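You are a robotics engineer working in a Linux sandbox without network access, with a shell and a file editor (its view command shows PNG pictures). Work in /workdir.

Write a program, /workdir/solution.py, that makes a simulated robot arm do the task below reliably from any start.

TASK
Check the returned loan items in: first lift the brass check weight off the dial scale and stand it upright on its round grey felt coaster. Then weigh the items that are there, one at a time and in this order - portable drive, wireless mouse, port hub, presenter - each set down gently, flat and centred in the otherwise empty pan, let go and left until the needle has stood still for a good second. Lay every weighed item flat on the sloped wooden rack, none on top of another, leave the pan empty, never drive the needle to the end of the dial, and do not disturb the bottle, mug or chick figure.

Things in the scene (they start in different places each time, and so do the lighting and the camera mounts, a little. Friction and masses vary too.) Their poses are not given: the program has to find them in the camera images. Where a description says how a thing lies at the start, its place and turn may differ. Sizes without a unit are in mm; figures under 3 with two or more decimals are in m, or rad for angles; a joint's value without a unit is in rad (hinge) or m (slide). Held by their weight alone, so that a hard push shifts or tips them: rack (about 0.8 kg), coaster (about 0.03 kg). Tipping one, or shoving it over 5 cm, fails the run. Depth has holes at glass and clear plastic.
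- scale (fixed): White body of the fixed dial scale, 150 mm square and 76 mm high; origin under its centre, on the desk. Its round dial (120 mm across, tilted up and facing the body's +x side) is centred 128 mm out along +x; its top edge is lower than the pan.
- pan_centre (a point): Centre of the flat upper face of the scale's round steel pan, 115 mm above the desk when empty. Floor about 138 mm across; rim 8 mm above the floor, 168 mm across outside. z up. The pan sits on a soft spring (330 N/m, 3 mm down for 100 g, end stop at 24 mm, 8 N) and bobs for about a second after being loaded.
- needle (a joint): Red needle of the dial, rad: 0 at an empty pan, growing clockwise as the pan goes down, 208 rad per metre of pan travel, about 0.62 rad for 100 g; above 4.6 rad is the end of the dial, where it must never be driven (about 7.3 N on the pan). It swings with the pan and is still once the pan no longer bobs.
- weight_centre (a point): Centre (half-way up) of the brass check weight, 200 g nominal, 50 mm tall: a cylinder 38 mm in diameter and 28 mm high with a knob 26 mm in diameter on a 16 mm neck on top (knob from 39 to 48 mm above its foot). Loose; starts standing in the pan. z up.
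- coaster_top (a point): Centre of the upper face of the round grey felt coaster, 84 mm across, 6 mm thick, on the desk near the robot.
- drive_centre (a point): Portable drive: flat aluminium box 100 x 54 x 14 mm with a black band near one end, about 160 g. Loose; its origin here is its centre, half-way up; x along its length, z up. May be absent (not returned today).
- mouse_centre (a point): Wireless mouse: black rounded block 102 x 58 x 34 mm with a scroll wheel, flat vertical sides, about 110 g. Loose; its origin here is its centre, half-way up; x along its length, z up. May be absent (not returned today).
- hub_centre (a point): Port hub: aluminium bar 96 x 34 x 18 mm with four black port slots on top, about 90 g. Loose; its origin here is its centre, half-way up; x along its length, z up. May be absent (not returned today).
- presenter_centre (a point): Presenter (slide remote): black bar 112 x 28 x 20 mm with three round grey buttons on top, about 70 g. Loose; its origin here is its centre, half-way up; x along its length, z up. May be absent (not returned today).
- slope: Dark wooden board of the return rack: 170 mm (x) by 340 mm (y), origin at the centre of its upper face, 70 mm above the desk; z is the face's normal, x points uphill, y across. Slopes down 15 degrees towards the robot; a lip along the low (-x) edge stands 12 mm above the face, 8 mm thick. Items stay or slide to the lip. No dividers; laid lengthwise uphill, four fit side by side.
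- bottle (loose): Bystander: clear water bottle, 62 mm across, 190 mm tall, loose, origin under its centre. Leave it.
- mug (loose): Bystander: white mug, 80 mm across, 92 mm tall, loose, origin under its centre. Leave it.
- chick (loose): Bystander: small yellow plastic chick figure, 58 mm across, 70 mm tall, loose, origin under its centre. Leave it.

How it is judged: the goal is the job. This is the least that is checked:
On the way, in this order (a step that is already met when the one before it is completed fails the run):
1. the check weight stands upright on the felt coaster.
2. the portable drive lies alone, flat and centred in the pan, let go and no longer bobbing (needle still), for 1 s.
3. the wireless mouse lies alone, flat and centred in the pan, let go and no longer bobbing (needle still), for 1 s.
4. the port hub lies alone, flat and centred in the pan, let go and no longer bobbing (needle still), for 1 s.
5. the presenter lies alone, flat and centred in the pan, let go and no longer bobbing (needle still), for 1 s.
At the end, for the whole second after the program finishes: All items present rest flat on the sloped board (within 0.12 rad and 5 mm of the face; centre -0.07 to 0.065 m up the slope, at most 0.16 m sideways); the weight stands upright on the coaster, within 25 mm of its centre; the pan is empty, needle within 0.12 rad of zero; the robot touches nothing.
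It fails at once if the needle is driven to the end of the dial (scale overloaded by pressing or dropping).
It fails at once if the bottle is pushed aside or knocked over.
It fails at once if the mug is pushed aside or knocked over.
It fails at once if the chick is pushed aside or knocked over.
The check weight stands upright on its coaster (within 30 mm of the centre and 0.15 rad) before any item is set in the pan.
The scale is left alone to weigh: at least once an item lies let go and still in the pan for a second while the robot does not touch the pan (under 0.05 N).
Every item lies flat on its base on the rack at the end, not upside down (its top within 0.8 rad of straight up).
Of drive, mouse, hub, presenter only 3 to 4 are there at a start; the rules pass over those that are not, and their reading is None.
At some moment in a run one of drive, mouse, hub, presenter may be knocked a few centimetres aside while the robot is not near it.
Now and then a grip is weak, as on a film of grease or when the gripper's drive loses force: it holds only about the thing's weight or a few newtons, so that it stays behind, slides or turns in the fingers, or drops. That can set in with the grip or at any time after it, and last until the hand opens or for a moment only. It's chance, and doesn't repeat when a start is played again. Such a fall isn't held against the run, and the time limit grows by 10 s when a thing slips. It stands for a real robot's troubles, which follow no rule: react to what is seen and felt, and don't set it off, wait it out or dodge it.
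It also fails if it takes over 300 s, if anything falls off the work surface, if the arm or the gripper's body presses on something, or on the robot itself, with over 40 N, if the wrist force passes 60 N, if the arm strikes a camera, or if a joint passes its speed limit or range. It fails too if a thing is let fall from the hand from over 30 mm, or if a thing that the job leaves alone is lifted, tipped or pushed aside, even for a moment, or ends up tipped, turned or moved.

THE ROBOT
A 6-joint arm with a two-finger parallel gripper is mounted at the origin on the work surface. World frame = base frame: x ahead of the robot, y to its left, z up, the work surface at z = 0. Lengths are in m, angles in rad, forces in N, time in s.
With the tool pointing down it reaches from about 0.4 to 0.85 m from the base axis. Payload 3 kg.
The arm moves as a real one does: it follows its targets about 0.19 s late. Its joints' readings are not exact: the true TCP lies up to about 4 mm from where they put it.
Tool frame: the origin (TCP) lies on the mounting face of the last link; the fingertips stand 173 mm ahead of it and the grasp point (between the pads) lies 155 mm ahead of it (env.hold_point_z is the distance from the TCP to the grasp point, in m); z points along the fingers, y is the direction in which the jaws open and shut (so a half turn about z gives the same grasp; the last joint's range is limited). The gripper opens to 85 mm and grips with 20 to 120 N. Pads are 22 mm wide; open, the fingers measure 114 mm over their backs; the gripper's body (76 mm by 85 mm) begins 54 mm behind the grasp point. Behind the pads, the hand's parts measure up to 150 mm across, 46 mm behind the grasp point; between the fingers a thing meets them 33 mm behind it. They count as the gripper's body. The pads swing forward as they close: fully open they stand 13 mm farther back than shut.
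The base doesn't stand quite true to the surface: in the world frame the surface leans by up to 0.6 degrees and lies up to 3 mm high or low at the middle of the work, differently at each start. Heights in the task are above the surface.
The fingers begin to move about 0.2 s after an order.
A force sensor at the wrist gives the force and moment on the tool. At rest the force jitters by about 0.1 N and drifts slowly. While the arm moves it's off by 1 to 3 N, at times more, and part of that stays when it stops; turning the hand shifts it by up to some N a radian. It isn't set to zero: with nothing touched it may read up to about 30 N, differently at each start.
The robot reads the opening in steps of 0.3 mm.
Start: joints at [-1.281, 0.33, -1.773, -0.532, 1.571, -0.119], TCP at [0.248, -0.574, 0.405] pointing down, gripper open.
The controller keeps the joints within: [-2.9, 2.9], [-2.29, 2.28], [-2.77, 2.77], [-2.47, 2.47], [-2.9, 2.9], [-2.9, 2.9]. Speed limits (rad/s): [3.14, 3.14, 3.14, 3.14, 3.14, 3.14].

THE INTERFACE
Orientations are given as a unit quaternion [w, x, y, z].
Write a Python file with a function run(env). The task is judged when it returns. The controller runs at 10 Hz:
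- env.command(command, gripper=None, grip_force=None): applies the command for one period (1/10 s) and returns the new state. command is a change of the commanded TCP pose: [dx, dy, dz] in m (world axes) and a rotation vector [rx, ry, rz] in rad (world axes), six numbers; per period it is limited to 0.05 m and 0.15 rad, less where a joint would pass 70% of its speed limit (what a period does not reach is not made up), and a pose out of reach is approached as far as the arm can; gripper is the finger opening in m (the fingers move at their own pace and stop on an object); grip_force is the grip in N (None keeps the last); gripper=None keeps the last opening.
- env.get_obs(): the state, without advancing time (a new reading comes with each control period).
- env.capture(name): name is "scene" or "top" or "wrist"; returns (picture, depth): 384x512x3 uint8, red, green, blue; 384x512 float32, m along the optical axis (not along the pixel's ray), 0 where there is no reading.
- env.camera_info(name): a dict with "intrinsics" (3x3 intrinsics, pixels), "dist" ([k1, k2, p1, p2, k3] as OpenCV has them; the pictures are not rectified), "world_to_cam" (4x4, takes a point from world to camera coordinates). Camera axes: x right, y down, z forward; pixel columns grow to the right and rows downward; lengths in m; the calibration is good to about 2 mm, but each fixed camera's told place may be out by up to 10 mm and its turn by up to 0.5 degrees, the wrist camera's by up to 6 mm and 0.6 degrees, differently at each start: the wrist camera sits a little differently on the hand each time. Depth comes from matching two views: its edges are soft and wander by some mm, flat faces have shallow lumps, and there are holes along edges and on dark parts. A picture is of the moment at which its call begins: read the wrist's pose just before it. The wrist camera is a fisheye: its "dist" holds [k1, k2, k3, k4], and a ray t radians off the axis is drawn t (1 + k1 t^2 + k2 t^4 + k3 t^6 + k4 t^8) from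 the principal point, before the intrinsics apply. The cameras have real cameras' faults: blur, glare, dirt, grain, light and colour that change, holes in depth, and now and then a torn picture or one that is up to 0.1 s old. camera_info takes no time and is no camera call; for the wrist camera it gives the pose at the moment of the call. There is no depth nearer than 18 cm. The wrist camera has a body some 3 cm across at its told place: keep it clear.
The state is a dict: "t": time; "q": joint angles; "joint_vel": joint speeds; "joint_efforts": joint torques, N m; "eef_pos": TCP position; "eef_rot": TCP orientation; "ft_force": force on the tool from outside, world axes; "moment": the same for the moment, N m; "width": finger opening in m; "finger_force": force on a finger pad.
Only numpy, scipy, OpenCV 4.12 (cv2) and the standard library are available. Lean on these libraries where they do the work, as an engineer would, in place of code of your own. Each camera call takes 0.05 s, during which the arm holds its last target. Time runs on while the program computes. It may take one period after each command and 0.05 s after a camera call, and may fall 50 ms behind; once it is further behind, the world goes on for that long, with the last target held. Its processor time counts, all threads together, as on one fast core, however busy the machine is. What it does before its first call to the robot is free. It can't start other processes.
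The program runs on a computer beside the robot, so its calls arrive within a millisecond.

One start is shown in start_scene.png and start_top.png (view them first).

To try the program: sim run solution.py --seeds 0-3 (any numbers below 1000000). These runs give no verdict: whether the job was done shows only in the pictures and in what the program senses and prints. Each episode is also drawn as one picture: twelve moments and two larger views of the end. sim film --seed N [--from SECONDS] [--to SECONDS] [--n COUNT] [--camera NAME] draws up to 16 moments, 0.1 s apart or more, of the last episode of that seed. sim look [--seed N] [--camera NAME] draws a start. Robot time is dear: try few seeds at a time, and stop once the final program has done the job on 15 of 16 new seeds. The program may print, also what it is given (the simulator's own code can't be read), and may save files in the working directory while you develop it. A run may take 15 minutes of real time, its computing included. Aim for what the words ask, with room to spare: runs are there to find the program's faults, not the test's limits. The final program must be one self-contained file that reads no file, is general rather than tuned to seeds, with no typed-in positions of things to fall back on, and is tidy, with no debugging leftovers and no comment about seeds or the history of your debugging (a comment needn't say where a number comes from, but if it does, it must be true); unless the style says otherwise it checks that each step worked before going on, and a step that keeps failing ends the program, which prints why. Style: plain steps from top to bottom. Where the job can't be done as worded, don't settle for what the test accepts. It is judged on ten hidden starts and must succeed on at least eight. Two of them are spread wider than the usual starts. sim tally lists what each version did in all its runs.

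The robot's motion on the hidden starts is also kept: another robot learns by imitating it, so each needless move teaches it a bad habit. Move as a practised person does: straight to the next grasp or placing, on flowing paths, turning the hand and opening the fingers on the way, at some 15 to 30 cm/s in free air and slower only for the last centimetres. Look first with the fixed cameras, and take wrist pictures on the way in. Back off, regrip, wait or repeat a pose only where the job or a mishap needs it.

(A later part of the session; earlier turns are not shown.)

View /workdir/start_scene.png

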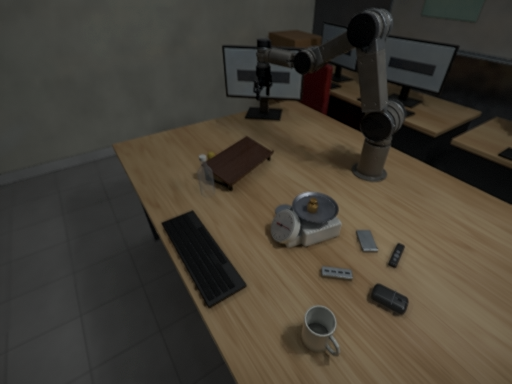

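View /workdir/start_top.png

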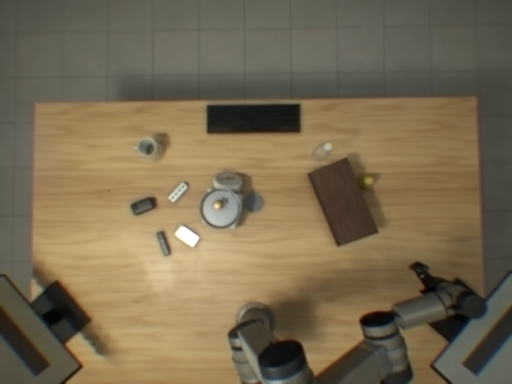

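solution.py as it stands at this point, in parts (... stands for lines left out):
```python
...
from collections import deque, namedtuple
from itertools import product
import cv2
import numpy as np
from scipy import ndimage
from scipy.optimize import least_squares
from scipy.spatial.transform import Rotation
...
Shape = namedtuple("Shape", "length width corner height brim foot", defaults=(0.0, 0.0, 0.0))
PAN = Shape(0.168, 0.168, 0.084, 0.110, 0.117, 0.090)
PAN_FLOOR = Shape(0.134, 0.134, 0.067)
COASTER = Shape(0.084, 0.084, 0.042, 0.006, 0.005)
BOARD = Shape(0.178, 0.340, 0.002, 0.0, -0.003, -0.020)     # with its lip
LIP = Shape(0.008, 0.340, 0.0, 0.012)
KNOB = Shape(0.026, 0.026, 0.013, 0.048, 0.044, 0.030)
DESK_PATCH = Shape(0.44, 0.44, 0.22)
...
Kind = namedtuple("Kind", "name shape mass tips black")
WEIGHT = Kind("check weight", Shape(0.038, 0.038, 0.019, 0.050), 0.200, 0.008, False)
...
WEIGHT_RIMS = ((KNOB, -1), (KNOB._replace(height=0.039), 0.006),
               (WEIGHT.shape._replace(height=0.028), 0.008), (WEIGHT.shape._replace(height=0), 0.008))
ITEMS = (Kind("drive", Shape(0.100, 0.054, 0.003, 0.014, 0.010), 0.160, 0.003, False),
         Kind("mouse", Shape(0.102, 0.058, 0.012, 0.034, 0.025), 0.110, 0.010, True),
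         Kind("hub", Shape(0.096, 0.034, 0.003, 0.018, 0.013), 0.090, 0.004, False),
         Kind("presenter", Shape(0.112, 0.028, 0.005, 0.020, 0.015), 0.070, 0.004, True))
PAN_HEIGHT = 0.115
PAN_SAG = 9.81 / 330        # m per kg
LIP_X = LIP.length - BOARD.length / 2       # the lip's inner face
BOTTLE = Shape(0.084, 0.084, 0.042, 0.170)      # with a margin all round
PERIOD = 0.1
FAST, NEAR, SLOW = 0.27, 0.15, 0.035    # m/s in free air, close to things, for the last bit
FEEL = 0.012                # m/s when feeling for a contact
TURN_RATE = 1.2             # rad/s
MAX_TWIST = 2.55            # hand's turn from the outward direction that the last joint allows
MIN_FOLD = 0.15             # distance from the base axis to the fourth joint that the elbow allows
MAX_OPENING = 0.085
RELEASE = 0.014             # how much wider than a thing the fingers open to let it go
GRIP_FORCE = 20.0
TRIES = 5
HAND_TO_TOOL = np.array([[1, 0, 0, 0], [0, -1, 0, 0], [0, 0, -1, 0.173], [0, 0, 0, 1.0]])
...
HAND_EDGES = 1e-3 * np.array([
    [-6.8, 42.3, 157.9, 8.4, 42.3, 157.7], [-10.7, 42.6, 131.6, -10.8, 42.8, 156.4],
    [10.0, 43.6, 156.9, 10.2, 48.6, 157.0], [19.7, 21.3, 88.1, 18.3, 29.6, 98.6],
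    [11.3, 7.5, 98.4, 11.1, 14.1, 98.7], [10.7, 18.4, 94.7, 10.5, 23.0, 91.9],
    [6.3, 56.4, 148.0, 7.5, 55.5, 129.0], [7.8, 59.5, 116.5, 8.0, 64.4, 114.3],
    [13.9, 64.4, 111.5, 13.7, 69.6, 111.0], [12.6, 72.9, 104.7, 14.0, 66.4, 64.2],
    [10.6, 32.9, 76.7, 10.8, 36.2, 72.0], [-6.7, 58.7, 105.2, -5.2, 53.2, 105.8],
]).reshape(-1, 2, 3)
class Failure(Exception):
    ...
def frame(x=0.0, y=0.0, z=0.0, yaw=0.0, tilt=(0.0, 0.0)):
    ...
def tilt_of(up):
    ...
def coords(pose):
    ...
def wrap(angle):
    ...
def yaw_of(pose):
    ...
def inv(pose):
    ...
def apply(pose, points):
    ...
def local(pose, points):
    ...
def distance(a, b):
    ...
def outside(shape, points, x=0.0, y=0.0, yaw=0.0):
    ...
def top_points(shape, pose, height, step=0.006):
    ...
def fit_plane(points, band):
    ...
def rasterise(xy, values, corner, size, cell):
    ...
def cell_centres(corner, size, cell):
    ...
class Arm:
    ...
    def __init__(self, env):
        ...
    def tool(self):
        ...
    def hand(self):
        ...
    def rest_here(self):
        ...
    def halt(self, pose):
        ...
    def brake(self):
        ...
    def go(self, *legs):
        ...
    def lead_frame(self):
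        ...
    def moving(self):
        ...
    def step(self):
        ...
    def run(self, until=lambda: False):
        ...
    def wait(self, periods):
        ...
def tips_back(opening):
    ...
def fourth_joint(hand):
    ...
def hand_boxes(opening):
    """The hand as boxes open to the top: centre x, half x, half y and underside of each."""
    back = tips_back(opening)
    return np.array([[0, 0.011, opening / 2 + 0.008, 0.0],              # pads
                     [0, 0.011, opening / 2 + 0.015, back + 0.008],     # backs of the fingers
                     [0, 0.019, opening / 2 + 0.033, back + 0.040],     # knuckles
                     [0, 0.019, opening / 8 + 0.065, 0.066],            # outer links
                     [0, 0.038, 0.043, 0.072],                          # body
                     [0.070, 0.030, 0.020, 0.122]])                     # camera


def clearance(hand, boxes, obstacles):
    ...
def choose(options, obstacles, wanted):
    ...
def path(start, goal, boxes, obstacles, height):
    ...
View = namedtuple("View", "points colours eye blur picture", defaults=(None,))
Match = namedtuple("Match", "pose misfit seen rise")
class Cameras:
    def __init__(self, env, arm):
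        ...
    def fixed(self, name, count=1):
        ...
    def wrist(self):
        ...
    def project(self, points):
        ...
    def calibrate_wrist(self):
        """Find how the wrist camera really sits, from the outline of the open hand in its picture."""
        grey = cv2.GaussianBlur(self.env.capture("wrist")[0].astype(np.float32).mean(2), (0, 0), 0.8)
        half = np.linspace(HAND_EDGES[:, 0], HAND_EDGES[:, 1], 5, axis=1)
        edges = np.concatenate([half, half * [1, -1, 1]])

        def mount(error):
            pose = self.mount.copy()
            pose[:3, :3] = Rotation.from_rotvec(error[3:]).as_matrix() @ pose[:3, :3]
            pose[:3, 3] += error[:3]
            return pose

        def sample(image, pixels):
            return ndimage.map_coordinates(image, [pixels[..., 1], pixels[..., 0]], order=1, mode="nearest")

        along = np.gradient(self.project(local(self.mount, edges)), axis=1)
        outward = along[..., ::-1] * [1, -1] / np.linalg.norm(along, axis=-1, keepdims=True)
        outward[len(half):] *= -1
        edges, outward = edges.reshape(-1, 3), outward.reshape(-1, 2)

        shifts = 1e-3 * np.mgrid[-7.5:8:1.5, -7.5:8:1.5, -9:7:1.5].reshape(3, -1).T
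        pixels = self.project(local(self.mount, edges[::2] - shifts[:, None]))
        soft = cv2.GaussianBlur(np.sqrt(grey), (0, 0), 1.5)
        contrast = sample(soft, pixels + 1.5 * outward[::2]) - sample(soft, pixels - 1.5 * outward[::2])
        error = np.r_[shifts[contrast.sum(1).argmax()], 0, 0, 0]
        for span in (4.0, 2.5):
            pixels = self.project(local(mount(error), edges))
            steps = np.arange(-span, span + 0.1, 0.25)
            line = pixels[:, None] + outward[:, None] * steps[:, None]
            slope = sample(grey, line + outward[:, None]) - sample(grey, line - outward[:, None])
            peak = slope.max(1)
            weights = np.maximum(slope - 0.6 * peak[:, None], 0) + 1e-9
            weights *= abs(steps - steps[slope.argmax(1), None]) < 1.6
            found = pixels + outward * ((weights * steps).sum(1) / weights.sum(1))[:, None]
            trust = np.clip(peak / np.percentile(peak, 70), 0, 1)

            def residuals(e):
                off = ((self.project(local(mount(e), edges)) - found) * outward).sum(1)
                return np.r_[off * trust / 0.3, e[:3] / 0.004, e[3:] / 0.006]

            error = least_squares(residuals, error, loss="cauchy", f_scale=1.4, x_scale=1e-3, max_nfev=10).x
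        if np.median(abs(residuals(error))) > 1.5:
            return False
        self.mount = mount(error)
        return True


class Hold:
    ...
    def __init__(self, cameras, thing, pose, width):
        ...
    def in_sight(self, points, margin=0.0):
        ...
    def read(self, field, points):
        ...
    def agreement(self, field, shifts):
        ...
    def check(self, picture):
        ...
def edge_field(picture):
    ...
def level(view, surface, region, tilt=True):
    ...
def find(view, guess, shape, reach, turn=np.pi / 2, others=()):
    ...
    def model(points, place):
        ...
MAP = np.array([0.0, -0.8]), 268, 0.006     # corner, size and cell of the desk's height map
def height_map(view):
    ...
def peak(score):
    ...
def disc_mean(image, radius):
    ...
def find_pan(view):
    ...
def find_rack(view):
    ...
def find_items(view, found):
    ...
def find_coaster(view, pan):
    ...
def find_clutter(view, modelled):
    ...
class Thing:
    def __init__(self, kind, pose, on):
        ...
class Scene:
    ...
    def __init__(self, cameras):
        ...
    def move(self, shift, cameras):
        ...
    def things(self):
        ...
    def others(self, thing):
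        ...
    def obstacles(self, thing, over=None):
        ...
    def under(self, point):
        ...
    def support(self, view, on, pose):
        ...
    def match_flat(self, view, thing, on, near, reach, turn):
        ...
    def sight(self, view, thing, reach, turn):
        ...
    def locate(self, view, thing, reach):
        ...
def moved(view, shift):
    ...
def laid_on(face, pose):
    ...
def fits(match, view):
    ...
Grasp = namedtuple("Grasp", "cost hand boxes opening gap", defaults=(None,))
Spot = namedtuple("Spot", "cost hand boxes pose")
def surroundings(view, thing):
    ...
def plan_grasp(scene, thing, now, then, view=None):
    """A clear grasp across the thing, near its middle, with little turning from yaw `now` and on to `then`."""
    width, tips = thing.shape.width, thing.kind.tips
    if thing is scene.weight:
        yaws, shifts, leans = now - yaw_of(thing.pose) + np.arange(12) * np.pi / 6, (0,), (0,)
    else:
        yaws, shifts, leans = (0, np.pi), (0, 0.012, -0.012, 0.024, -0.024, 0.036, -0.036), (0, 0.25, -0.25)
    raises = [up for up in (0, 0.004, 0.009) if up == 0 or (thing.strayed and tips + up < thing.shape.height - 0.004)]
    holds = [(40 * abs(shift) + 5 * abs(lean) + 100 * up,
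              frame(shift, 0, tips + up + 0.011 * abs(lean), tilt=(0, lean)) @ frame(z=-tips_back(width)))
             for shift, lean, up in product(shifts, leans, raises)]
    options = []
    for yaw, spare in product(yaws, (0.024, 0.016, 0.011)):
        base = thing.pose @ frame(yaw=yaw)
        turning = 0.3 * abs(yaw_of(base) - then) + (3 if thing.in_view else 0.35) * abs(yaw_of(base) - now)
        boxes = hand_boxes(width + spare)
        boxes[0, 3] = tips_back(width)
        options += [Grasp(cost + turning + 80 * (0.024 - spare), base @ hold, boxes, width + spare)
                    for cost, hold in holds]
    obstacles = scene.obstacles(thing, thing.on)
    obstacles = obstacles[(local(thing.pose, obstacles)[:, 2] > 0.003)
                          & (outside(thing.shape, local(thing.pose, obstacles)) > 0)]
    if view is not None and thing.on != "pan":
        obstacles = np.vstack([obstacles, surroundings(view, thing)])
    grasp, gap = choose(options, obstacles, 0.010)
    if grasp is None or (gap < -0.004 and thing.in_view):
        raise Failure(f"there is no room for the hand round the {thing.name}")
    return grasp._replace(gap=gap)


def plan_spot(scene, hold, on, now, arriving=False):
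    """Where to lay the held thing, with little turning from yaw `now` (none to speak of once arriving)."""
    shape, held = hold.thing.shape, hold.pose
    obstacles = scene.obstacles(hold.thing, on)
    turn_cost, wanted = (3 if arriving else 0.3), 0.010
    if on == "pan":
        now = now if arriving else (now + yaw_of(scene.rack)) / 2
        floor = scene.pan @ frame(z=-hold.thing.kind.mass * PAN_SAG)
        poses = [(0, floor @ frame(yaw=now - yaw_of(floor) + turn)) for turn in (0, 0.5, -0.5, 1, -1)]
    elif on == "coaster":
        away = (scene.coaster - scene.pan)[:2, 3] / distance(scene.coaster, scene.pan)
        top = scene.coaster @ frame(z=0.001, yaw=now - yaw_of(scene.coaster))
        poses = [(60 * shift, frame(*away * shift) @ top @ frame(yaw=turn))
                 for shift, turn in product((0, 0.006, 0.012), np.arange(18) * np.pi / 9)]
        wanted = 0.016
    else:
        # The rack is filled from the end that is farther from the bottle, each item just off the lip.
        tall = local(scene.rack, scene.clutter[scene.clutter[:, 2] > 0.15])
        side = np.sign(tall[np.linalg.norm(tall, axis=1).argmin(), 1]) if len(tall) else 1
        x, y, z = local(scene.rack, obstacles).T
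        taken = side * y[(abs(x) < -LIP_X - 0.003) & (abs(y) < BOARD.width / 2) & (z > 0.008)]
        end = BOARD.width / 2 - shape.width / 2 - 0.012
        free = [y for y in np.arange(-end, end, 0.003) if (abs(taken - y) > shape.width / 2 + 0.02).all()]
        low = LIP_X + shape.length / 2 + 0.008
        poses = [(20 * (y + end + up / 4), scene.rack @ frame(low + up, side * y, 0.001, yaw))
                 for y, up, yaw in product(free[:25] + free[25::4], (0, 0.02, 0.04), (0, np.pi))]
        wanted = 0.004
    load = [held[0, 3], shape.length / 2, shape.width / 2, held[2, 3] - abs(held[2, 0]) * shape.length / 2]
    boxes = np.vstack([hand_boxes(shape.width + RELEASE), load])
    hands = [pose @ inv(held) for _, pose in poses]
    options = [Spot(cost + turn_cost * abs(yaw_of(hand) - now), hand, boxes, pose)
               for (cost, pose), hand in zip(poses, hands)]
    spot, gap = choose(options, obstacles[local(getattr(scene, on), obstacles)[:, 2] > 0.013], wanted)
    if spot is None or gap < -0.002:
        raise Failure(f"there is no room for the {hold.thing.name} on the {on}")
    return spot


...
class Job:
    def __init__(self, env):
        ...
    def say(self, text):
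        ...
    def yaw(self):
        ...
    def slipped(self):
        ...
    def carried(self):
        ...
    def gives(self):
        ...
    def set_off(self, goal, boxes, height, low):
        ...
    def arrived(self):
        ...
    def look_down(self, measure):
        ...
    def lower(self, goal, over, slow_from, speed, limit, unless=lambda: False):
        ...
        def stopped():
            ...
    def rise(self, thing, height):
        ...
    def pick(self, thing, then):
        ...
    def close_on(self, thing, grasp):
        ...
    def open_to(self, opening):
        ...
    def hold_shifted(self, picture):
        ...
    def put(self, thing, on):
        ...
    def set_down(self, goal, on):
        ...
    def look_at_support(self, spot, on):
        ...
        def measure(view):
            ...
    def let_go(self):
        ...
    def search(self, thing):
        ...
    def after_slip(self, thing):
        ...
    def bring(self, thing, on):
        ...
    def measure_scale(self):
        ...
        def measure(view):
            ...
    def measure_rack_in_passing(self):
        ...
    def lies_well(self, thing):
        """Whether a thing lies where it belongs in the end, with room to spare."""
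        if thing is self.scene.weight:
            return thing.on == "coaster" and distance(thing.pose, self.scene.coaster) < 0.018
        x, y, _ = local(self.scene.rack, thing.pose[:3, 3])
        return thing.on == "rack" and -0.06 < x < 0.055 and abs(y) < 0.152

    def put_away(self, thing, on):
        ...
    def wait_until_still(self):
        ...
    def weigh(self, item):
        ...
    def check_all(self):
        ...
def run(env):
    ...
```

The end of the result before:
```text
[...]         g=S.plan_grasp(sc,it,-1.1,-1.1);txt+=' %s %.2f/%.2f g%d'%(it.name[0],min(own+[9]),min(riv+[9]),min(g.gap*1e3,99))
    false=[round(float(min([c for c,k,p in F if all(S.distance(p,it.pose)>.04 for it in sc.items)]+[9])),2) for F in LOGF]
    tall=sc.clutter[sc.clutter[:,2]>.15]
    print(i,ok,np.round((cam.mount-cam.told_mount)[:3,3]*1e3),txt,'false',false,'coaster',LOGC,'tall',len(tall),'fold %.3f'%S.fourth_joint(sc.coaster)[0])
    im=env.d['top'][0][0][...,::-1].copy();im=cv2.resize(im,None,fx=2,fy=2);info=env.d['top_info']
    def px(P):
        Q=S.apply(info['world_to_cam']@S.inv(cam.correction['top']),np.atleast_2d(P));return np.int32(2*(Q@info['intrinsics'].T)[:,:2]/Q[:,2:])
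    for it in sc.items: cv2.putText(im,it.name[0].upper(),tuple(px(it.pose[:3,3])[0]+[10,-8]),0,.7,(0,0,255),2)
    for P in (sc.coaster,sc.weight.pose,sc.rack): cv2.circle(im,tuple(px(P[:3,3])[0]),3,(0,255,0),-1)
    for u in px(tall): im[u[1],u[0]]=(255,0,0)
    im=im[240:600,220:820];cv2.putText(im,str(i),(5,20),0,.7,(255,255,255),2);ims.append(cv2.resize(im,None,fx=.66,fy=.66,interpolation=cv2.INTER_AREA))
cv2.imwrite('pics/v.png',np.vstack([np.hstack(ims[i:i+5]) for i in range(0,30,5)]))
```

```bash
cd /workdir && cat -n solution.py | sed -n '1088,1142p'; cat off1.py off7.py; cp solution.py v7.py; ls data | head -100; sim tally
```

```text
  1088	            self.arm.run(until=self.arrived)
  1089	            self.arm.step()
  1090	            return self.cameras.wrist()
  1091	
  1092	        def measure(view):
  1093	            face = scene.support(view, on, spot.pose)
  1094	            if face is None:
  1095	                return None
  1096	            if on == "rack":
  1097	                match = find(view, face, BOARD, 0.025, 0)
  1098	                return match.pose if match.misfit < 0.25 and match.seen > 0.3 else face
  1099	            match = find(view, laid_on(face @ frame(z=-COASTER.height), scene.coaster), COASTER, 0.025, 0)
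  1100	            return match.pose @ frame(z=COASTER.height) if fits(match, view) else laid_on(face, scene.coaster)
  1101	
  1102	        pose, view = self.look_down(measure)
  1103	        if pose is None and not self.slipped():
  1104	            raise Failure(f"the {on} is not to be seen under the hand")
  1105	        if pose is not None:
  1106	            setattr(scene, on, pose)
  1107	            for item in scene.items:
  1108	                if item.on == on and item is not self.hold.thing:
  1109	                    now_at = scene.sight(view, item, 0.08, 0.35)
  1110	                    item.pose = item.pose if now_at is None else now_at
  1111	        return view
  1112	
  1113	    def let_go(self):
  1114	        """Open the fingers; while they move, see whether the next item still lies where it did."""
  1115	        arm, thing, self.hold = self.arm, self.hold.thing, None
  1116	        arm.opening = thing.shape.width + RELEASE
  1117	        waiting = [item for item in self.scene.items if item.on == "desk"]
  1118	        if waiting and thing.on != "pan":
  1119	            arm.step()
  1120	            view = self.cameras.fixed("top")
  1121	            arm.step()
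  1122	            match = self.scene.match_flat(view, waiting[0], "desk", waiting[0].pose, 0.11, np.pi / 2)
  1123	            if match and match.seen > 0.8:
  1124	                waiting[0].pose = match.pose
  1125	        self.open_to(arm.opening)
  1126	
  1127	    # ---- mishaps
  1128	
  1129	    def search(self, thing):
  1130	        """Find a thing that is not where it should be: with every camera, from higher up, then from aside."""
  1131	        arm, cameras = self.arm, self.cameras
  1132	        arm.go()
  1133	        x, y, z, yaw = arm.lead[:4]
  1134	        above = frame(x, y, max(z, 0.28), yaw)
  1135	        swing = np.arctan2(y, x) + (-0.8 if y > -0.1 else 1.0)
  1136	        aside = frame(yaw=swing) @ frame(0.55, 0, 0.28)
  1137	        for stand in (None, above, aside):
  1138	            if stand is not None:
  1139	                arm.go(*path(arm.lead_frame(), stand, hand_boxes(MAX_OPENING), self.scene.obstacles(None), 0))
  1140	            arm.run()
  1141	            arm.wait(2)
  1142	            for look in (cameras.wrist, lambda: cameras.fixed("top", 3), lambda: cameras.fixed("scene", 3)):
import pickle,time,numpy as np,solution as S
np.set_printoptions(precision=4,suppress=True,linewidth=200)
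class Fake:
    def __init__(s,d): s.d=d;s.n={}
    def get_obs(s): return s.d['obs']
    def camera_info(s,c): return s.d[c+'_info']
    def capture(s,c):
        s.n[c]=s.n.get(c,-1)+1;return s.d[c][s.n[c]%len(s.d[c])]
def load(i):
    env=Fake(pickle.load(open(f'data/start{i}.pkl','rb')));arm=S.Arm(env);return env,arm,S.Cameras(env,arm)
if __name__=='__main__':
  for i in range(12):
    t=time.time();env,arm,cam=load(i);t1=time.time();m=cam.mount.copy();ok=cam.calibrate_wrist()
    print(ok,(cam.mount-m)[:3,3]*1000,np.degrees(S.Rotation.from_matrix(cam.mount[:3,:3]@m[:3,:3].T).as_rotvec()),t1-t,time.time()-t1)
from off1 import *
import cv2
env,arm,cam=load(0);cam.calibrate_wrist();log,pics=pickle.load(open('data/p1.pkl','rb'));ims=[]
for i,w in((17,.085),(19,.058),(21,.03)):
    y,z=np.meshgrid(np.arange(-.09,.09,.00033),np.arange(.13,-.01,-.00033))
    P=np.stack([.013+0*y,y,z],-1);u=cam.project(np.float32(S.local(S.HAND_TO_TOOL@cam.mount,P)))
    im=cv2.remap(pics[i][4][0][...,::-1].copy(),u,None,1)
    for k in range(-8,9): cv2.line(im,(int((k*.01+.09)/.00033),0),(int((k*.01+.09)/.00033),500),(255,200,0) if k else (0,0,255),1)
    for k in range(0,13): cv2.line(im,(0,int((.13-k*.01)/.00033)),(600,int((.13-k*.01)/.00033)),(255,200,0) if k%5 else (0,0,255),1)
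    for b in S.hand_boxes(w)[:5]: cv2.rectangle(im,(int((.09-b[2])/.00033),0),(int((.09+b[2])/.00033),int((.13-b[3])/.00033)),(0,255,0),1)
    ims.append(im)
r=[]
for s in(102,109):
    d=pickle.load(open(f'data/start{s}.pkl','rb'))
    r+=[cv2.resize(d['top'][0][0][150:270,190:350,::-1],(409,307)),cv2.resize(d['scene'][0][0][150:270,200:360,::-1],(409,307))]
a=np.hstack(ims);b=np.hstack(r);cv2.imwrite('pics/v.png',np.vstack([a[:,:1636],b]))
ba.pkl
cal2.pkl
cal6.pkl
p1.pkl
r11
r20
r21
r22
r23
r24
r25
r3
r4
r5
r6
start0.pkl
start1.pkl
start10.pkl
start100.pkl
start101.pkl
start102.pkl
start103.pkl
start104.pkl
start105.pkl
start106.pkl
start107.pkl
start108.pkl
start109.pkl
start11.pkl
start110.pkl
start111.pkl
start112.pkl
start113.pkl
start114.pkl
start115.pkl
start116.pkl
start117.pkl
start118.pkl
start119.pkl
start120.pkl
start121.pkl
start122.pkl
start123.pkl
start124.pkl
start125.pkl
start126.pkl
start127.pkl
start128.pkl
start129.pkl
start2.pkl
start3.pkl
start4.pkl
start5.pkl
start6.pkl
start7.pkl
start8.pkl
start9.pkl
version 1, probe0.py: 1 runs, on seeds 0; peak wrist force 0 N, highest fall 0 mm, largest shift of a thing to be left alone 0 mm
version 2, probe0.py: 11 runs, on seeds 1-11; peak wrist force 0 N, highest fall 0 mm, largest shift of a thing to be left alone 0 mm
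version 3, probe1.py: 1 runs, on seeds 0; peak wrist force 53 N, highest fall 0 mm, largest shift of a thing to be left alone 0 mm
version 4, probe2.py: 3 runs, on seeds 2,4,6; peak wrist force 63 N, highest fall 0 mm, largest shift of a thing to be left alone 4 mm
version 5, dev.py: 1 runs, on seeds 0; peak wrist force 10 N, highest fall 2 mm, largest shift of a thing to be left alone 0 mm
version 6, dev.py: 1 runs, on seeds 0; peak wrist force 5 N, highest fall 0 mm, largest shift of a thing to be left alone 0 mm
version 7, dev.py: 3 runs, on seeds 3-4,11; peak wrist force 57 N, highest fall 1 mm, largest shift of a thing to be left alone 0 mm
version 8, dev.py: 1 runs, on seeds 5; peak wrist force 20 N, highest fall 1 mm, largest shift of a thing to be left alone 0 mm
version 9, dev.py: 1 runs, on seeds 6; peak wrist force 27 N, highest fall 106 mm, largest shift of a thing to be left alone 0 mm
version 10, dev.py: 6 runs, on seeds 20-25; peak wrist force 14 N, highest fall 0 mm, largest shift of a thing to be left alone 0 mm
version 11, probe3.py: 30 runs, on seeds 100-129; peak wrist force 0 N, highest fall 0 mm, largest shift of a thing to be left alone 0 mm
The program as it stands hasn't run.
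```

```bash
cd /workdir && python3 - <<'E'
s=open('solution.py').read()
s=s.replace("""                     [0, 0.019, opening / 2 + 0.033, back + 0.040],     # knuckles
                     [0, 0.019, opening / 8 + 0.065, 0.066],            # outer links
""","""                     [0, 0.019, opening / 2 + 0.033, back + 0.042],     # knuckles
                     [0, 0.019, opening * 0.3 + 0.050, 0.064],          # outer links
                     [0, 0.019, opening / 8 + 0.063, 0.080],
""")
old=s[s.index("    if thing is scene.weight:\n        yaws, shifts"):s.index("    options = []\n    for yaw, spare")]
new='''    if thing is scene.weight:
        yaws, shifts, tilts = now - yaw_of(thing.pose) + np.arange(12) * np.pi / 6, (0,), [(0, 0)]
    else:
        yaws, shifts = (0, np.pi), (0, 0.012, -0.012, 0.024, -0.024, 0.036, -0.036)
        tilts = (0, 0), (0, 0.25), (0, -0.25), (0.12, 0), (-0.12, 0)
    raises = [up for up in (0, 0.004, 0.009) if up == 0 or (thing.strayed and tips + up < thing.shape.height - 0.004)]
    holds = [(40 * abs(shift) + 20 * abs(roll) + 5 * abs(lean) + 100 * up,
              frame(shift, 0, tips + up + 0.011 * abs(lean) + width / 2 * abs(roll), tilt=(roll, lean))
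              @ frame(z=-tips_back(width)))
             for shift, (roll, lean), up in product(shifts, tilts, raises)]
'''
s=s.replace(old,new)
open('solution.py','w').write(s)
E
cat > off8.py <<'E'
from off1 import *
import sys
for i in list(range(100,130))+list(range(12)):
    env,arm,cam=load(i);cam.calibrate_wrist();sc=S.Scene(cam)
    for it in sc.items:
        t=time.time();g=S.plan_grasp(sc,it,-1.1,-1.1);t=time.time()-t
        if g.gap<.009 or g.cost>1.3:
            h=S.inv(it.pose)@g.hand;ob=sc.obstacles(it,'desk')
            print(i,it.name,'gap %.1f cost %.2f op %.0f t %.2f'%(g.gap*1e3,g.cost,(g.opening-it.shape.width)*1e3,t),np.round(h[:3,3]*1e3),np.round(h[:2,2],2),[round(1e3*S.clearance(g.hand,g.boxes[k:k+1],ob)) for k in range(len(g.boxes))])
    w=sc.weight;hold=type('H',(),dict(thing=w,pose=S.frame(z=-.008+.0015)))
    try:
        sp=S.plan_spot(sc,hold,'coaster',-1.1);ob=sc.obstacles(w,'coaster');ob=ob[S.local(sc.coaster,ob)[:,2]>.013]
        gap=S.clearance(sp.hand,sp.boxes,ob)
        if gap<.016 or sp.cost>.3: print(i,'COASTER gap %.1f shift %.1f cost %.2f'%(gap*1e3,S.distance(sp.pose,sc.coaster)*1e3,sp.cost),[round(1e3*S.clearance(sp.hand,sp.boxes[k:k+1],ob)) for k in range(len(sp.boxes))], np.round(S.local(sc.rack,sc.coaster[:3,3])*1e3))
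    except S.Failure as e: print(i,e,np.round(S.local(sc.rack,sc.coaster[:3,3])*1e3))
E
export OMP_NUM_THREADS=1 OPENBLAS_NUM_THREADS=1; python3 off8.py
```

```text
102 COASTER gap 5.8 shift 0.0 cost 0.00 [14, 14, 6, 21, 36, 26, 69, 6] [-126.   39.  -32.]
103 COASTER gap 12.5 shift 0.0 cost 0.21 [37, 34, 22, 28, 33, 14, 12, 33] [-410.  112.   44.]
104 COASTER gap 15.8 shift 0.0 cost 0.10 [41, 37, 27, 25, 22, 20, 16, 46] [-267.  153.    5.]
105 COASTER gap 16.1 shift 12.0 cost 1.66 [34, 32, 28, 33, 35, 16, 95, 28] [-442.  183.   51.]
108 COASTER gap 16.6 shift 0.0 cost 0.42 [37, 33, 20, 19, 17, 17, 94, 40] [-236.  201.   -3.]
109 mouse gap 59.7 cost 1.43 op 24 t 0.01 [0. 0. 5.] [0. 0.] [65, 61, 60, 67, 79, 78, 133]
109 presenter gap 2.4 cost 3.48 op 24 t 0.09 [12. -0.  5.] [-0.    0.12] [9, 4, 3, 2, 4, 22, 67]
110 hub gap 42.9 cost 1.44 op 24 t 0.01 [0. 0. 3.] [0. 0.] [50, 44, 43, 56, 71, 69, 140]
111 presenter gap 49.0 cost 1.33 op 24 t 0.01 [ 0. -0.  3.] [0. 0.] [52, 49, 55, 70, 84, 74, 98]
113 COASTER gap 18.0 shift 6.0 cost 0.78 [43, 39, 22, 21, 21, 18, 95, 45] [-287.   94.   13.]
115 hub gap 60.5 cost 1.48 op 24 t 0.01 [0. 0. 3.] [0. 0.] [74, 68, 61, 69, 81, 84, 118]
115 presenter gap 55.6 cost 1.52 op 24 t 0.01 [0. 0. 3.] [0. 0.] [76, 69, 56, 58, 62, 72, 149]
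116 mouse gap 1000.0 cost 1.40 op 24 t 0.01 [ 0. -0.  5.] [0. 0.] [139, 138, 134, 137, 144, 128, 223]
120 hub gap 9.2 cost 3.89 op 11 t 0.06 [-36.   0.   6.] [-0.25  0.  ] [28, 21, 9, 20, 29, 25, 76]
120 COASTER gap 19.0 shift 12.0 cost 0.93 [37, 31, 22, 24, 22, 19, 20, 42] [-479.  238.   64.]
122 presenter gap 71.2 cost 1.48 op 24 t 0.01 [0. 0. 3.] [0. 0.] [72, 72, 71, 81, 92, 73, 163]
122 COASTER gap 15.5 shift 0.0 cost 0.21 [42, 40, 34, 34, 34, 15, 94, 34] [-259.  124.    4.]
123 drive gap 65.0 cost 1.51 op 24 t 0.01 [-0.  0. -1.] [0. 0.] [83, 76, 65, 70, 81, 79, 87]
123 mouse gap 94.8 cost 1.47 op 24 t 0.01 [0. 0. 5.] [0. 0.] [98, 98, 100, 105, 114, 95, 187]
126 mouse gap 14.4 cost 1.39 op 24 t 0.01 [-24.   0.   5.] [0. 0.] [26, 21, 14, 15, 20, 32, 58]
126 presenter gap 13.3 cost 1.81 op 24 t 0.01 [24. -0.  3.] [0. 0.] [28, 22, 14, 13, 14, 28, 77]
127 mouse gap 23.8 cost 1.57 op 24 t 0.01 [-0.  0.  5.] [0. 0.] [25, 24, 45, 55, 71, 66, 121]
127 hub gap 9.3 cost 2.89 op 24 t 0.04 [-0. -0.  5.] [-0.    0.12] [18, 12, 9, 9, 13, 35, 67]
0 mouse gap 26.0 cost 1.43 op 24 t 0.01 [0. 0. 5.] [0. 0.] [33, 30, 37, 38, 40, 26, 107]
0 presenter gap 16.5 cost 1.36 op 24 t 0.01 [ 0. -0.  3.] [0. 0.] [32, 27, 19, 17, 16, 33, 86]
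0 COASTER gap 15.4 shift 0.0 cost 0.10 [42, 42, 34, 34, 34, 15, 82, 34] [-223.   56.   -5.]
5 COASTER gap 18.6 shift 0.0 cost 0.31 [38, 35, 24, 20, 19, 26, 44, 44] [-502.   62.   67.]
6 COASTER gap 17.1 shift 0.0 cost 0.31 [29, 29, 27, 31, 34, 17, 102, 25] [-265.   19.    4.]
9 hub gap 122.7 cost 1.53 op 24 t 0.01 [0. 0. 3.] [0. 0.] [143, 143, 136, 139, 143, 123, 208]
11 COASTER gap 18.7 shift 0.0 cost 0.84 [39, 39, 35, 38, 38, 19, 98, 34] [-352.  289.   28.]
```

```bash
cd /workdir && python3 - <<'E'
s=open('solution.py').read()
old=s[s.index("        away = (scene.coaster - scene.pan)"):s.index("        wanted = 0.016")]
new='''        top = scene.coaster @ frame(z=0.001, yaw=now - yaw_of(scene.coaster))
        shifts = [(0, 0)] + list(product((0.007, 0.014), np.arange(6) * np.pi / 3))
        turns = [frame(yaw=turn) for turn in np.arange(12) * np.pi / 6]
        poses = [(60 * shift, top @ frame(shift * np.cos(way), shift * np.sin(way)) @ turn)
                 for (shift, way), turn in product(shifts, turns)]
'''
s=s.replace(old,new)
s=s.replace("distance(thing.pose, self.scene.coaster) < 0.018","distance(thing.pose, self.scene.coaster) < 0.020")
s=s.replace("np.mgrid[-7.5:8:1.5, -7.5:8:1.5, -9:7:1.5]","np.mgrid[-7.5:10:1.5, -7.5:8:1.5, -10.5:7:1.5]")
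open('solution.py','w').write(s)
E
export OMP_NUM_THREADS=1 OPENBLAS_NUM_THREADS=1; python3 off8.py | grep COAS
cat > off9.py <<'E'
from off1 import *
import sys
rows=[]
for i in list(range(100,130))+list(range(12)):
    env,arm,cam=load(i);cam.calibrate_wrist();sc=S.Scene(cam)
    env.n={}
    views=[cam.fixed('top',3),cam.fixed('scene',2)]
    for it in sc.items:
        txt='%3d %-9s'%(i,it.name)
        for v in views:
            near=(abs(v.points[:,:2]-it.pose[:2,3])<.13).all(1);p=v._replace(points=v.points[near],colours=v.colours[near]);b=p.colours.mean(1)
            ms=[S.find(p,S.frame(*it.pose[:2,3]),k.shape,.035) for k in S.ITEMS]
            m=ms[S.ITEMS.index(it.kind)];top=S.outside(it.shape,S.local(m.pose,p.points))<-.004
            txt+=' | '+' '.join('%.2f%+3.0f'%(x.misfit,x.rise*1e3) for x in ms)+' seen %.2f ratio %.2f'%(m.seen,np.median(b[top])/np.median(b) if top.any() else -1)
        rows.append((it.name,txt))
for n,t in sorted(rows): 
    if n in('hub','presenter'): print(t)
E
python3 off9.py
```

```text
102 COASTER gap 19.6 shift 14.0 cost 0.84 [28, 28, 20, 28, 41, 27, 73, 20] [-126.   39.  -32.]
103 COASTER gap 17.2 shift 7.0 cost 1.52 [39, 35, 19, 23, 28, 17, 99, 37] [-410.  112.   44.]
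104 COASTER gap 18.0 shift 7.0 cost 0.73 [45, 39, 25, 20, 18, 28, 96, 53] [-267.  153.    5.]
105 COASTER gap 18.2 shift 14.0 cost 1.78 [35, 33, 30, 35, 37, 18, 97, 30] [-442.  183.   51.]
108 COASTER gap 15.7 shift 7.0 cost 0.42 [42, 38, 24, 19, 16, 24, 34, 48] [-236.  201.   -3.]
110 COASTER gap 15.8 shift 0.0 cost 0.16 [41, 40, 33, 33, 33, 16, 93, 39] [-214.  269.   -9.]
113 COASTER gap 17.4 shift 14.0 cost 0.84 [45, 40, 24, 20, 17, 27, 38, 54] [-287.   94.   13.]
118 COASTER gap 15.8 shift 0.0 cost 0.16 [38, 34, 24, 18, 16, 23, 34, 40] [-367.  180.   34.]
120 COASTER gap 23.8 shift 0.0 cost 0.94 [43, 43, 41, 43, 43, 24, 107, 36] [-479.  238.   64.]
122 COASTER gap 18.8 shift 7.0 cost 0.58 [46, 46, 38, 38, 38, 19, 98, 38] [-259.  124.    4.]
0 COASTER gap 21.8 shift 7.0 cost 0.42 [49, 49, 39, 41, 41, 22, 80, 41] [-223.   56.   -5.]
4 COASTER gap 16.9 shift 0.0 cost 0.31 [44, 38, 23, 19, 17, 25, 94, 53] [-295.   84.   13.]
5 COASTER gap 18.6 shift 0.0 cost 0.31 [38, 35, 24, 20, 19, 26, 44, 44] [-502.   62.   67.]
6 COASTER gap 17.1 shift 0.0 cost 0.31 [29, 29, 27, 31, 34, 17, 102, 25] [-265.   19.    4.]
11 COASTER gap 17.7 shift 0.0 cost 0.79 [44, 44, 37, 37, 37, 18, 97, 36] [-352.  289.   28.]
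  0 hub       | 0.30 +4 0.50-17 0.11 +2 0.21 -1 seen 1.00 ratio 1.50 | 0.28 +3 0.50-17 0.15 +0 0.19 -2 seen 0.92 ratio 0.89
  1 hub       | 0.33 +2 0.54-19 0.11 -0 0.19 -2 seen 1.00 ratio 0.87 | 0.26 +3 0.49-17 0.16 +0 0.25 -2 seen 1.00 ratio 1.16
  2 hub       | 0.25 +3 0.49-18 0.14 -0 0.25 -2 seen 1.00 ratio 1.48 | 0.33 +1 0.55-20 0.13 -1 0.20 -3 seen 1.00 ratio 1.10
  3 hub       | 0.31 +3 0.55-19 0.13 +1 0.25 -2 seen 1.00 ratio 1.06 | 0.21 +2 0.50-19 0.17 -1 0.29 -3 seen 0.89 ratio 0.66
  4 hub       | 0.30 +2 0.52-19 0.12 -0 0.21 -2 seen 1.00 ratio 0.93 | 0.19 +3 0.47-17 0.18 +0 0.28 -2 seen 1.00 ratio 2.21
  5 hub       | 0.32 +2 0.53-19 0.11 -1 0.20 -3 seen 1.00 ratio 1.25 | 0.24 +3 0.48-17 0.16 +0 0.24 -2 seen 1.00 ratio 0.91
  6 hub       | 0.25 +4 0.48-17 0.14 +2 0.24 -1 seen 1.00 ratio 0.98 | 0.29 +3 0.52-18 0.09 -0 0.23 -2 seen 1.00 ratio 1.47
  7 hub       | 0.31 +1 0.53-19 0.13 -1 0.26 -4 seen 1.00 ratio 1.18 | 0.28 +3 0.48-17 0.20 +0 0.21 -2 seen 0.92 ratio 0.66
  8 hub       | 0.31 +2 0.52-18 0.11 -1 0.20 -3 seen 1.00 ratio 0.99 | 0.19 +3 0.47-17 0.16 +1 0.23 -2 seen 0.97 ratio 1.01
  9 hub       | 0.28 +3 0.50-18 0.13 -0 0.23 -2 seen 1.00 ratio 1.05 | 0.23 +3 0.49-18 0.16 -1 0.27 -3 seen 1.00 ratio 0.89
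 10 hub       | 0.31 +2 0.52-19 0.11 -0 0.21 -3 seen 1.00 ratio 1.29 | 0.20 +2 0.48-19 0.16 -0 0.24 -2 seen 0.98 ratio 0.86
 11 hub       | 0.29 +3 0.52-18 0.11 -0 0.22 -2 seen 1.00 ratio 1.01 | 0.32 +4 0.50-16 0.16 +2 0.18 +0 seen 0.98 ratio 2.47
100 hub       | 0.27 +3 0.50-17 0.14 +1 0.25 -1 seen 1.00 ratio 1.37 | 0.31 +2 0.52-18 0.10 -1 0.18 -3 seen 0.98 ratio 1.11
101 hub       | 0.35 +1 0.55-20 0.15 -1 0.27 -4 seen 1.00 ratio 0.96 | 0.20 +3 0.48-18 0.16 -0 0.25 -2 seen 0.90 ratio 1.40
102 hub       | 0.35 +2 0.54-19 0.11 +0 0.18 -2 seen 1.00 ratio 0.93 | 0.30 +2 0.51-18 0.11 -1 0.20 -3 seen 0.93 ratio 0.93
104 hub       | 0.31 +2 0.51-19 0.12 -0 0.19 -2 seen 1.00 ratio 1.12 | 0.22 +3 0.48-17 0.17 +0 0.26 -2 seen 0.87 ratio 1.84
105 hub       | 0.27 +2 0.50-18 0.15 -0 0.25 -2 seen 1.00 ratio 1.14 | 0.28 +2 0.51-18 0.12 -1 0.21 -3 seen 1.00 ratio 0.80
106 hub       | 0.27 +4 0.50-17 0.11 +2 0.24 -0 seen 1.00 ratio 1.80 | 0.34 +2 0.54-18 0.12 -1 0.18 -3 seen 0.89 ratio 0.65
108 hub       | 0.33 +2 0.54-19 0.13 -1 0.22 -3 seen 1.00 ratio 1.28 | 0.29 +2 0.51-19 0.14 -0 0.26 -3 seen 1.00 ratio 1.20
109 hub       | 0.29 +3 0.51-17 0.11 +1 0.21 -1 seen 1.00 ratio 0.95 | 0.23 +3 0.48-18 0.14 -1 0.26 -3 seen 1.00 ratio 1.53
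110 hub       | 0.33 +2 0.53-19 0.11 -1 0.17 -3 seen 1.00 ratio 0.91 | 0.25 +3 0.50-18 0.14 -0 0.24 -3 seen 1.00 ratio 1.01
111 hub       | 0.35 +1 0.55-20 0.13 -2 0.23 -4 seen 1.00 ratio 0.97 | 0.28 +4 0.49-17 0.14 +1 0.25 -1 seen 1.00 ratio 1.41
112 hub       | 0.26 +3 0.50-18 0.15 -0 0.27 -3 seen 1.00 ratio 0.88 | 0.30 +3 0.51-18 0.12 -0 0.19 -2 seen 1.00 ratio 1.06
113 hub       | 0.36 +2 0.55-19 0.12 -1 0.18 -3 seen 1.00 ratio 1.03 | 0.13 +5 0.43-16 0.25 +2 0.34 -1 seen 0.88 ratio 1.93
114 hub       | 0.30 +3 0.51-18 0.11 +1 0.21 -1 seen 1.00 ratio 1.07 | 0.33 +3 0.53-18 0.12 +0 0.15 -2 seen 0.98 ratio 0.71
115 hub       | 0.32 +2 0.53-19 0.10 -1 0.21 -3 seen 1.00 ratio 1.12 | 0.22 +3 0.49-18 0.14 +0 0.24 -2 seen 0.97 ratio 0.95
116 hub       | 0.25 +3 0.47-17 0.16 +1 0.24 -1 seen 1.00 ratio 1.10 | 0.22 +3 0.44-17 0.16 +0 0.24 -2 seen 0.98 ratio 1.18
118 hub       | 0.33 +2 0.53-19 0.12 -0 0.19 -2 seen 1.00 ratio 1.12 | 0.15 +3 0.46-18 0.20 -0 0.29 -2 seen 0.85 ratio 0.79
119 hub       | 0.28 +4 0.50-16 0.13 +2 0.23 -0 seen 1.00 ratio 1.02 | 0.27 +3 0.44-17 0.17 -0 0.24 -2 seen 1.00 ratio 1.42
120 hub       | 0.29 +0 0.54-26 0.14 -2 0.24 -4 seen 1.00 ratio 1.06 | 0.27 +2 0.36 -5 0.16 -1 0.25 -2 seen 0.68 ratio 1.71
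121 hub       | 0.31 +3 0.52-18 0.10 +1 0.22 -1 seen 1.00 ratio 0.93 | 0.19 +3 0.46-17 0.20 -0 0.28 -2 seen 1.00 ratio 1.24
122 hub       | 0.31 +1 0.53-19 0.11 -1 0.21 -3 seen 1.00 ratio 1.13 | 0.25 +2 0.49-18 0.17 -1 0.26 -4 seen 1.00 ratio 0.92
123 hub       | 0.35 +3 0.53-19 0.15 +1 0.16 -1 seen 1.00 ratio 1.43 | 0.24 +3 0.49-18 0.16 -1 0.23 -3 seen 1.00 ratio 0.92
124 hub       | 0.31 +2 0.52-18 0.11 -0 0.19 -3 seen 1.00 ratio 0.95 | 0.19 +4 0.46-16 0.18 +1 0.27 -1 seen 1.00 ratio 0.88
125 hub       | 0.30 +3 0.51-17 0.09 +1 0.21 -2 seen 1.00 ratio 1.52 | 0.25 +3 0.48-17 0.16 -0 0.25 -2 seen 1.00 ratio 0.94
126 hub       | 0.28 +3 0.49-18 0.11 +1 0.24 -1 seen 1.00 ratio 1.30 | 0.29 +4 0.48-17 0.17 +0 0.21 -2 seen 1.00 ratio 0.98
127 hub       | 0.28 +1 0.52-19 0.13 -2 0.23 -4 seen 1.00 ratio 0.94 | 0.27 +3 0.50-18 0.11 -0 0.23 -2 seen 1.00 ratio 0.80
128 hub       | 0.25 +3 0.49-17 0.13 +0 0.22 -2 seen 1.00 ratio 1.15 | 0.24 +3 0.48-17 0.16 +1 0.23 -1 seen 1.00 ratio 2.28
  0 presenter | 0.38 +2 0.54-19 0.17 +1 0.10 -1 seen 1.00 ratio 0.57 | 0.41 +1 0.55-20 0.22 -0 0.13 -2 seen 0.87 ratio 0.42
  1 presenter | 0.36 +2 0.53-19 0.16 +1 0.14 -2 seen 1.00 ratio 0.46 | 0.38 +3 0.53-18 0.20 +1 0.08 -1 seen 0.98 ratio 0.53
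  2 presenter | 0.38 +4 0.54-18 0.22 +3 0.11 +1 seen 1.00 ratio 0.36 | 0.39 +1 0.54-20 0.20 +0 0.12 -1 seen 0.91 ratio 0.35
  3 presenter | 0.37 +3 0.52-19 0.19 +2 0.11 -0 seen 1.00 ratio 0.38 | 0.33 +3 0.51-18 0.17 +1 0.13 -1 seen 1.00 ratio 0.38
  4 presenter | 0.36 +4 0.52-17 0.20 +2 0.12 +0 seen 1.00 ratio 0.38 | 0.41 +3 0.54-18 0.21 +2 0.12 -0 seen 1.00 ratio 0.71
  5 presenter | 0.40 +3 0.54-18 0.22 +1 0.12 -0 seen 1.00 ratio 0.69 | 0.30 +4 0.48-17 0.23 +2 0.19 -0 seen 0.98 ratio 0.39
  6 presenter | 0.38 +4 0.52-17 0.20 +3 0.09 +1 seen 1.00 ratio 0.41 | 0.36 +4 0.52-17 0.20 +1 0.15 -0 seen 1.00 ratio 0.77
  7 presenter | 0.40 +3 0.54-18 0.21 +3 0.10 +0 seen 1.00 ratio 0.44 | 0.40 +4 0.53-17 0.20 +2 0.11 -0 seen 1.00 ratio 0.37
  8 presenter | 0.40 +1 0.55-20 0.25 +1 0.11 -1 seen 1.00 ratio 0.31 | 0.41 +0 0.57-21 0.23 -1 0.13 -3 seen 0.87 ratio 0.46
  9 presenter | 0.33 +3 0.51-18 0.17 +2 0.13 -0 seen 1.00 ratio 0.58 | 0.39 +3 0.52-18 0.24 +1 0.18 -0 seen 0.84 ratio 0.48
 10 presenter | 0.37 +3 0.53-18 0.20 +1 0.12 -1 seen 1.00 ratio 0.49 | 0.40 +2 0.54-19 0.21 +0 0.11 -2 seen 0.98 ratio 0.39
 11 presenter | 0.39 +2 0.53-19 0.24 +1 0.11 -0 seen 1.00 ratio 0.61 | 0.41 +2 0.54-19 0.22 +1 0.12 -1 seen 1.00 ratio 0.36
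100 presenter | 0.41 +2 0.56-20 0.18 +1 0.14 -1 seen 1.00 ratio 0.47 | 0.31 +5 0.48-16 0.20 +2 0.16 +0 seen 1.00 ratio 0.45
101 presenter | 0.36 +3 0.52-18 0.19 +1 0.11 -1 seen 1.00 ratio 0.40 | 0.39 +3 0.53-18 0.21 +2 0.11 -0 seen 1.00 ratio 0.38
103 presenter | 0.40 +2 0.54-19 0.21 +1 0.11 -1 seen 1.00 ratio 0.48 | 0.29 +5 0.48-16 0.18 +3 0.17 +1 seen 1.00 ratio 0.45
104 presenter | 0.36 +4 0.53-17 0.20 +2 0.10 +0 seen 1.00 ratio 0.50 | 0.33 +5 0.45-14 0.18 +2 0.16 +0 seen 0.91 ratio 0.20
105 presenter | 0.39 +3 0.54-18 0.18 +2 0.15 -0 seen 1.00 ratio 0.50 | 0.39 +4 0.52-17 0.22 +3 0.14 +1 seen 0.99 ratio 0.35
107 presenter | 0.37 +2 0.52-18 0.19 +2 0.12 -1 seen 1.00 ratio 0.45 | 0.32 +4 0.48-16 0.22 +2 0.16 -0 seen 1.00 ratio 0.73
108 presenter | 0.38 +2 0.54-19 0.20 +1 0.11 -1 seen 1.00 ratio 0.52 | 0.35 +4 0.50-17 0.22 +1 0.15 -0 seen 0.96 ratio 0.38
109 presenter | 0.41 +1 0.58-30 0.20 -0 0.11 -2 seen 1.00 ratio 0.40 | 0.33 +3 0.51-17 0.17 +2 0.13 -1 seen 0.94 ratio 0.83
110 presenter | 0.40 +2 0.54-20 0.23 +0 0.09 -1 seen 1.00 ratio 0.46 | 0.41 +5 0.53-16 0.23 +4 0.10 +1 seen 0.99 ratio 0.40
111 presenter | 0.37 +3 0.53-18 0.19 +3 0.12 +1 seen 1.00 ratio 0.38 | 0.39 +4 0.52-17 0.21 +2 0.14 -0 seen 0.90 ratio 0.54
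113 presenter | 0.42 +0 0.56-21 0.22 -0 0.12 -2 seen 1.00 ratio 0.49 | 0.29 +5 0.36-10 0.25 +2 0.12 -0 seen 0.74 ratio 0.49
114 presenter | 0.39 +3 0.54-18 0.20 +2 0.13 +0 seen 1.00 ratio 0.44 | 0.42 +1 0.56-20 0.24 +0 0.10 -1 seen 1.00 ratio 0.36
115 presenter | 0.43 +2 0.56-20 0.23 +2 0.14 -0 seen 1.00 ratio 0.75 | 0.37 +5 0.50-16 0.22 +2 0.15 +0 seen 1.00 ratio 0.47
116 presenter | 0.44 -0 0.58-22 0.24 +0 0.17 -1 seen 1.00 ratio 0.93 | 0.33 +4 0.49-17 0.23 +2 0.16 +0 seen 0.93 ratio 0.38
117 presenter | 0.35 +3 0.51-17 0.20 +3 0.11 +1 seen 1.00 ratio 0.40 | 0.49 -1 0.59-22 0.31 -2 0.18 -3 seen 0.94 ratio 0.46
118 presenter | 0.37 +3 0.53-19 0.15 +2 0.17 -0 seen 1.00 ratio 0.76 | 0.44 +3 0.56-18 0.23 +1 0.15 -1 seen 1.00 ratio 0.49
119 presenter | 0.41 +2 0.54-20 0.23 +1 0.10 -1 seen 1.00 ratio 0.50 | 0.34 +2 0.52-19 0.18 +1 0.11 -1 seen 0.99 ratio 0.89
120 presenter | 0.40 +3 0.54-18 0.23 +3 0.13 +1 seen 1.00 ratio 0.35 | 0.41 +2 0.55-19 0.26 +1 0.14 -1 seen 0.97 ratio 0.59
122 presenter | 0.42 +1 0.55-20 0.23 +1 0.09 -0 seen 1.00 ratio 0.47 | 0.36 +4 0.51-17 0.21 +2 0.14 -0 seen 1.00 ratio 0.54
123 presenter | 0.41 +2 0.55-20 0.23 +1 0.12 -1 seen 1.00 ratio 0.43 | 0.31 +3 0.51-18 0.17 +1 0.15 -1 seen 0.91 ratio 0.65
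125 presenter | 0.38 +2 0.54-19 0.18 +2 0.13 -0 seen 1.00 ratio 0.77 | 0.27 +3 0.49-18 0.17 +1 0.16 -1 seen 0.91 ratio 0.35
126 presenter | 0.44 +1 0.57-29 0.24 +1 0.12 -1 seen 1.00 ratio 0.58 | 0.40 +4 0.53-17 0.22 +2 0.09 +0 seen 1.00 ratio 0.47
128 presenter | 0.39 +1 0.55-20 0.20 +0 0.14 -2 seen 1.00 ratio 0.47 | 0.39 +4 0.53-17 0.20 +3 0.11 +1 seen 1.00 ratio 0.60
129 presenter | 0.39 +2 0.54-18 0.19 +2 0.12 -0 seen 1.00 ratio 0.43 | 0.39 +4 0.52-17 0.21 +2 0.11 +0 seen 0.98 ratio 0.88
```

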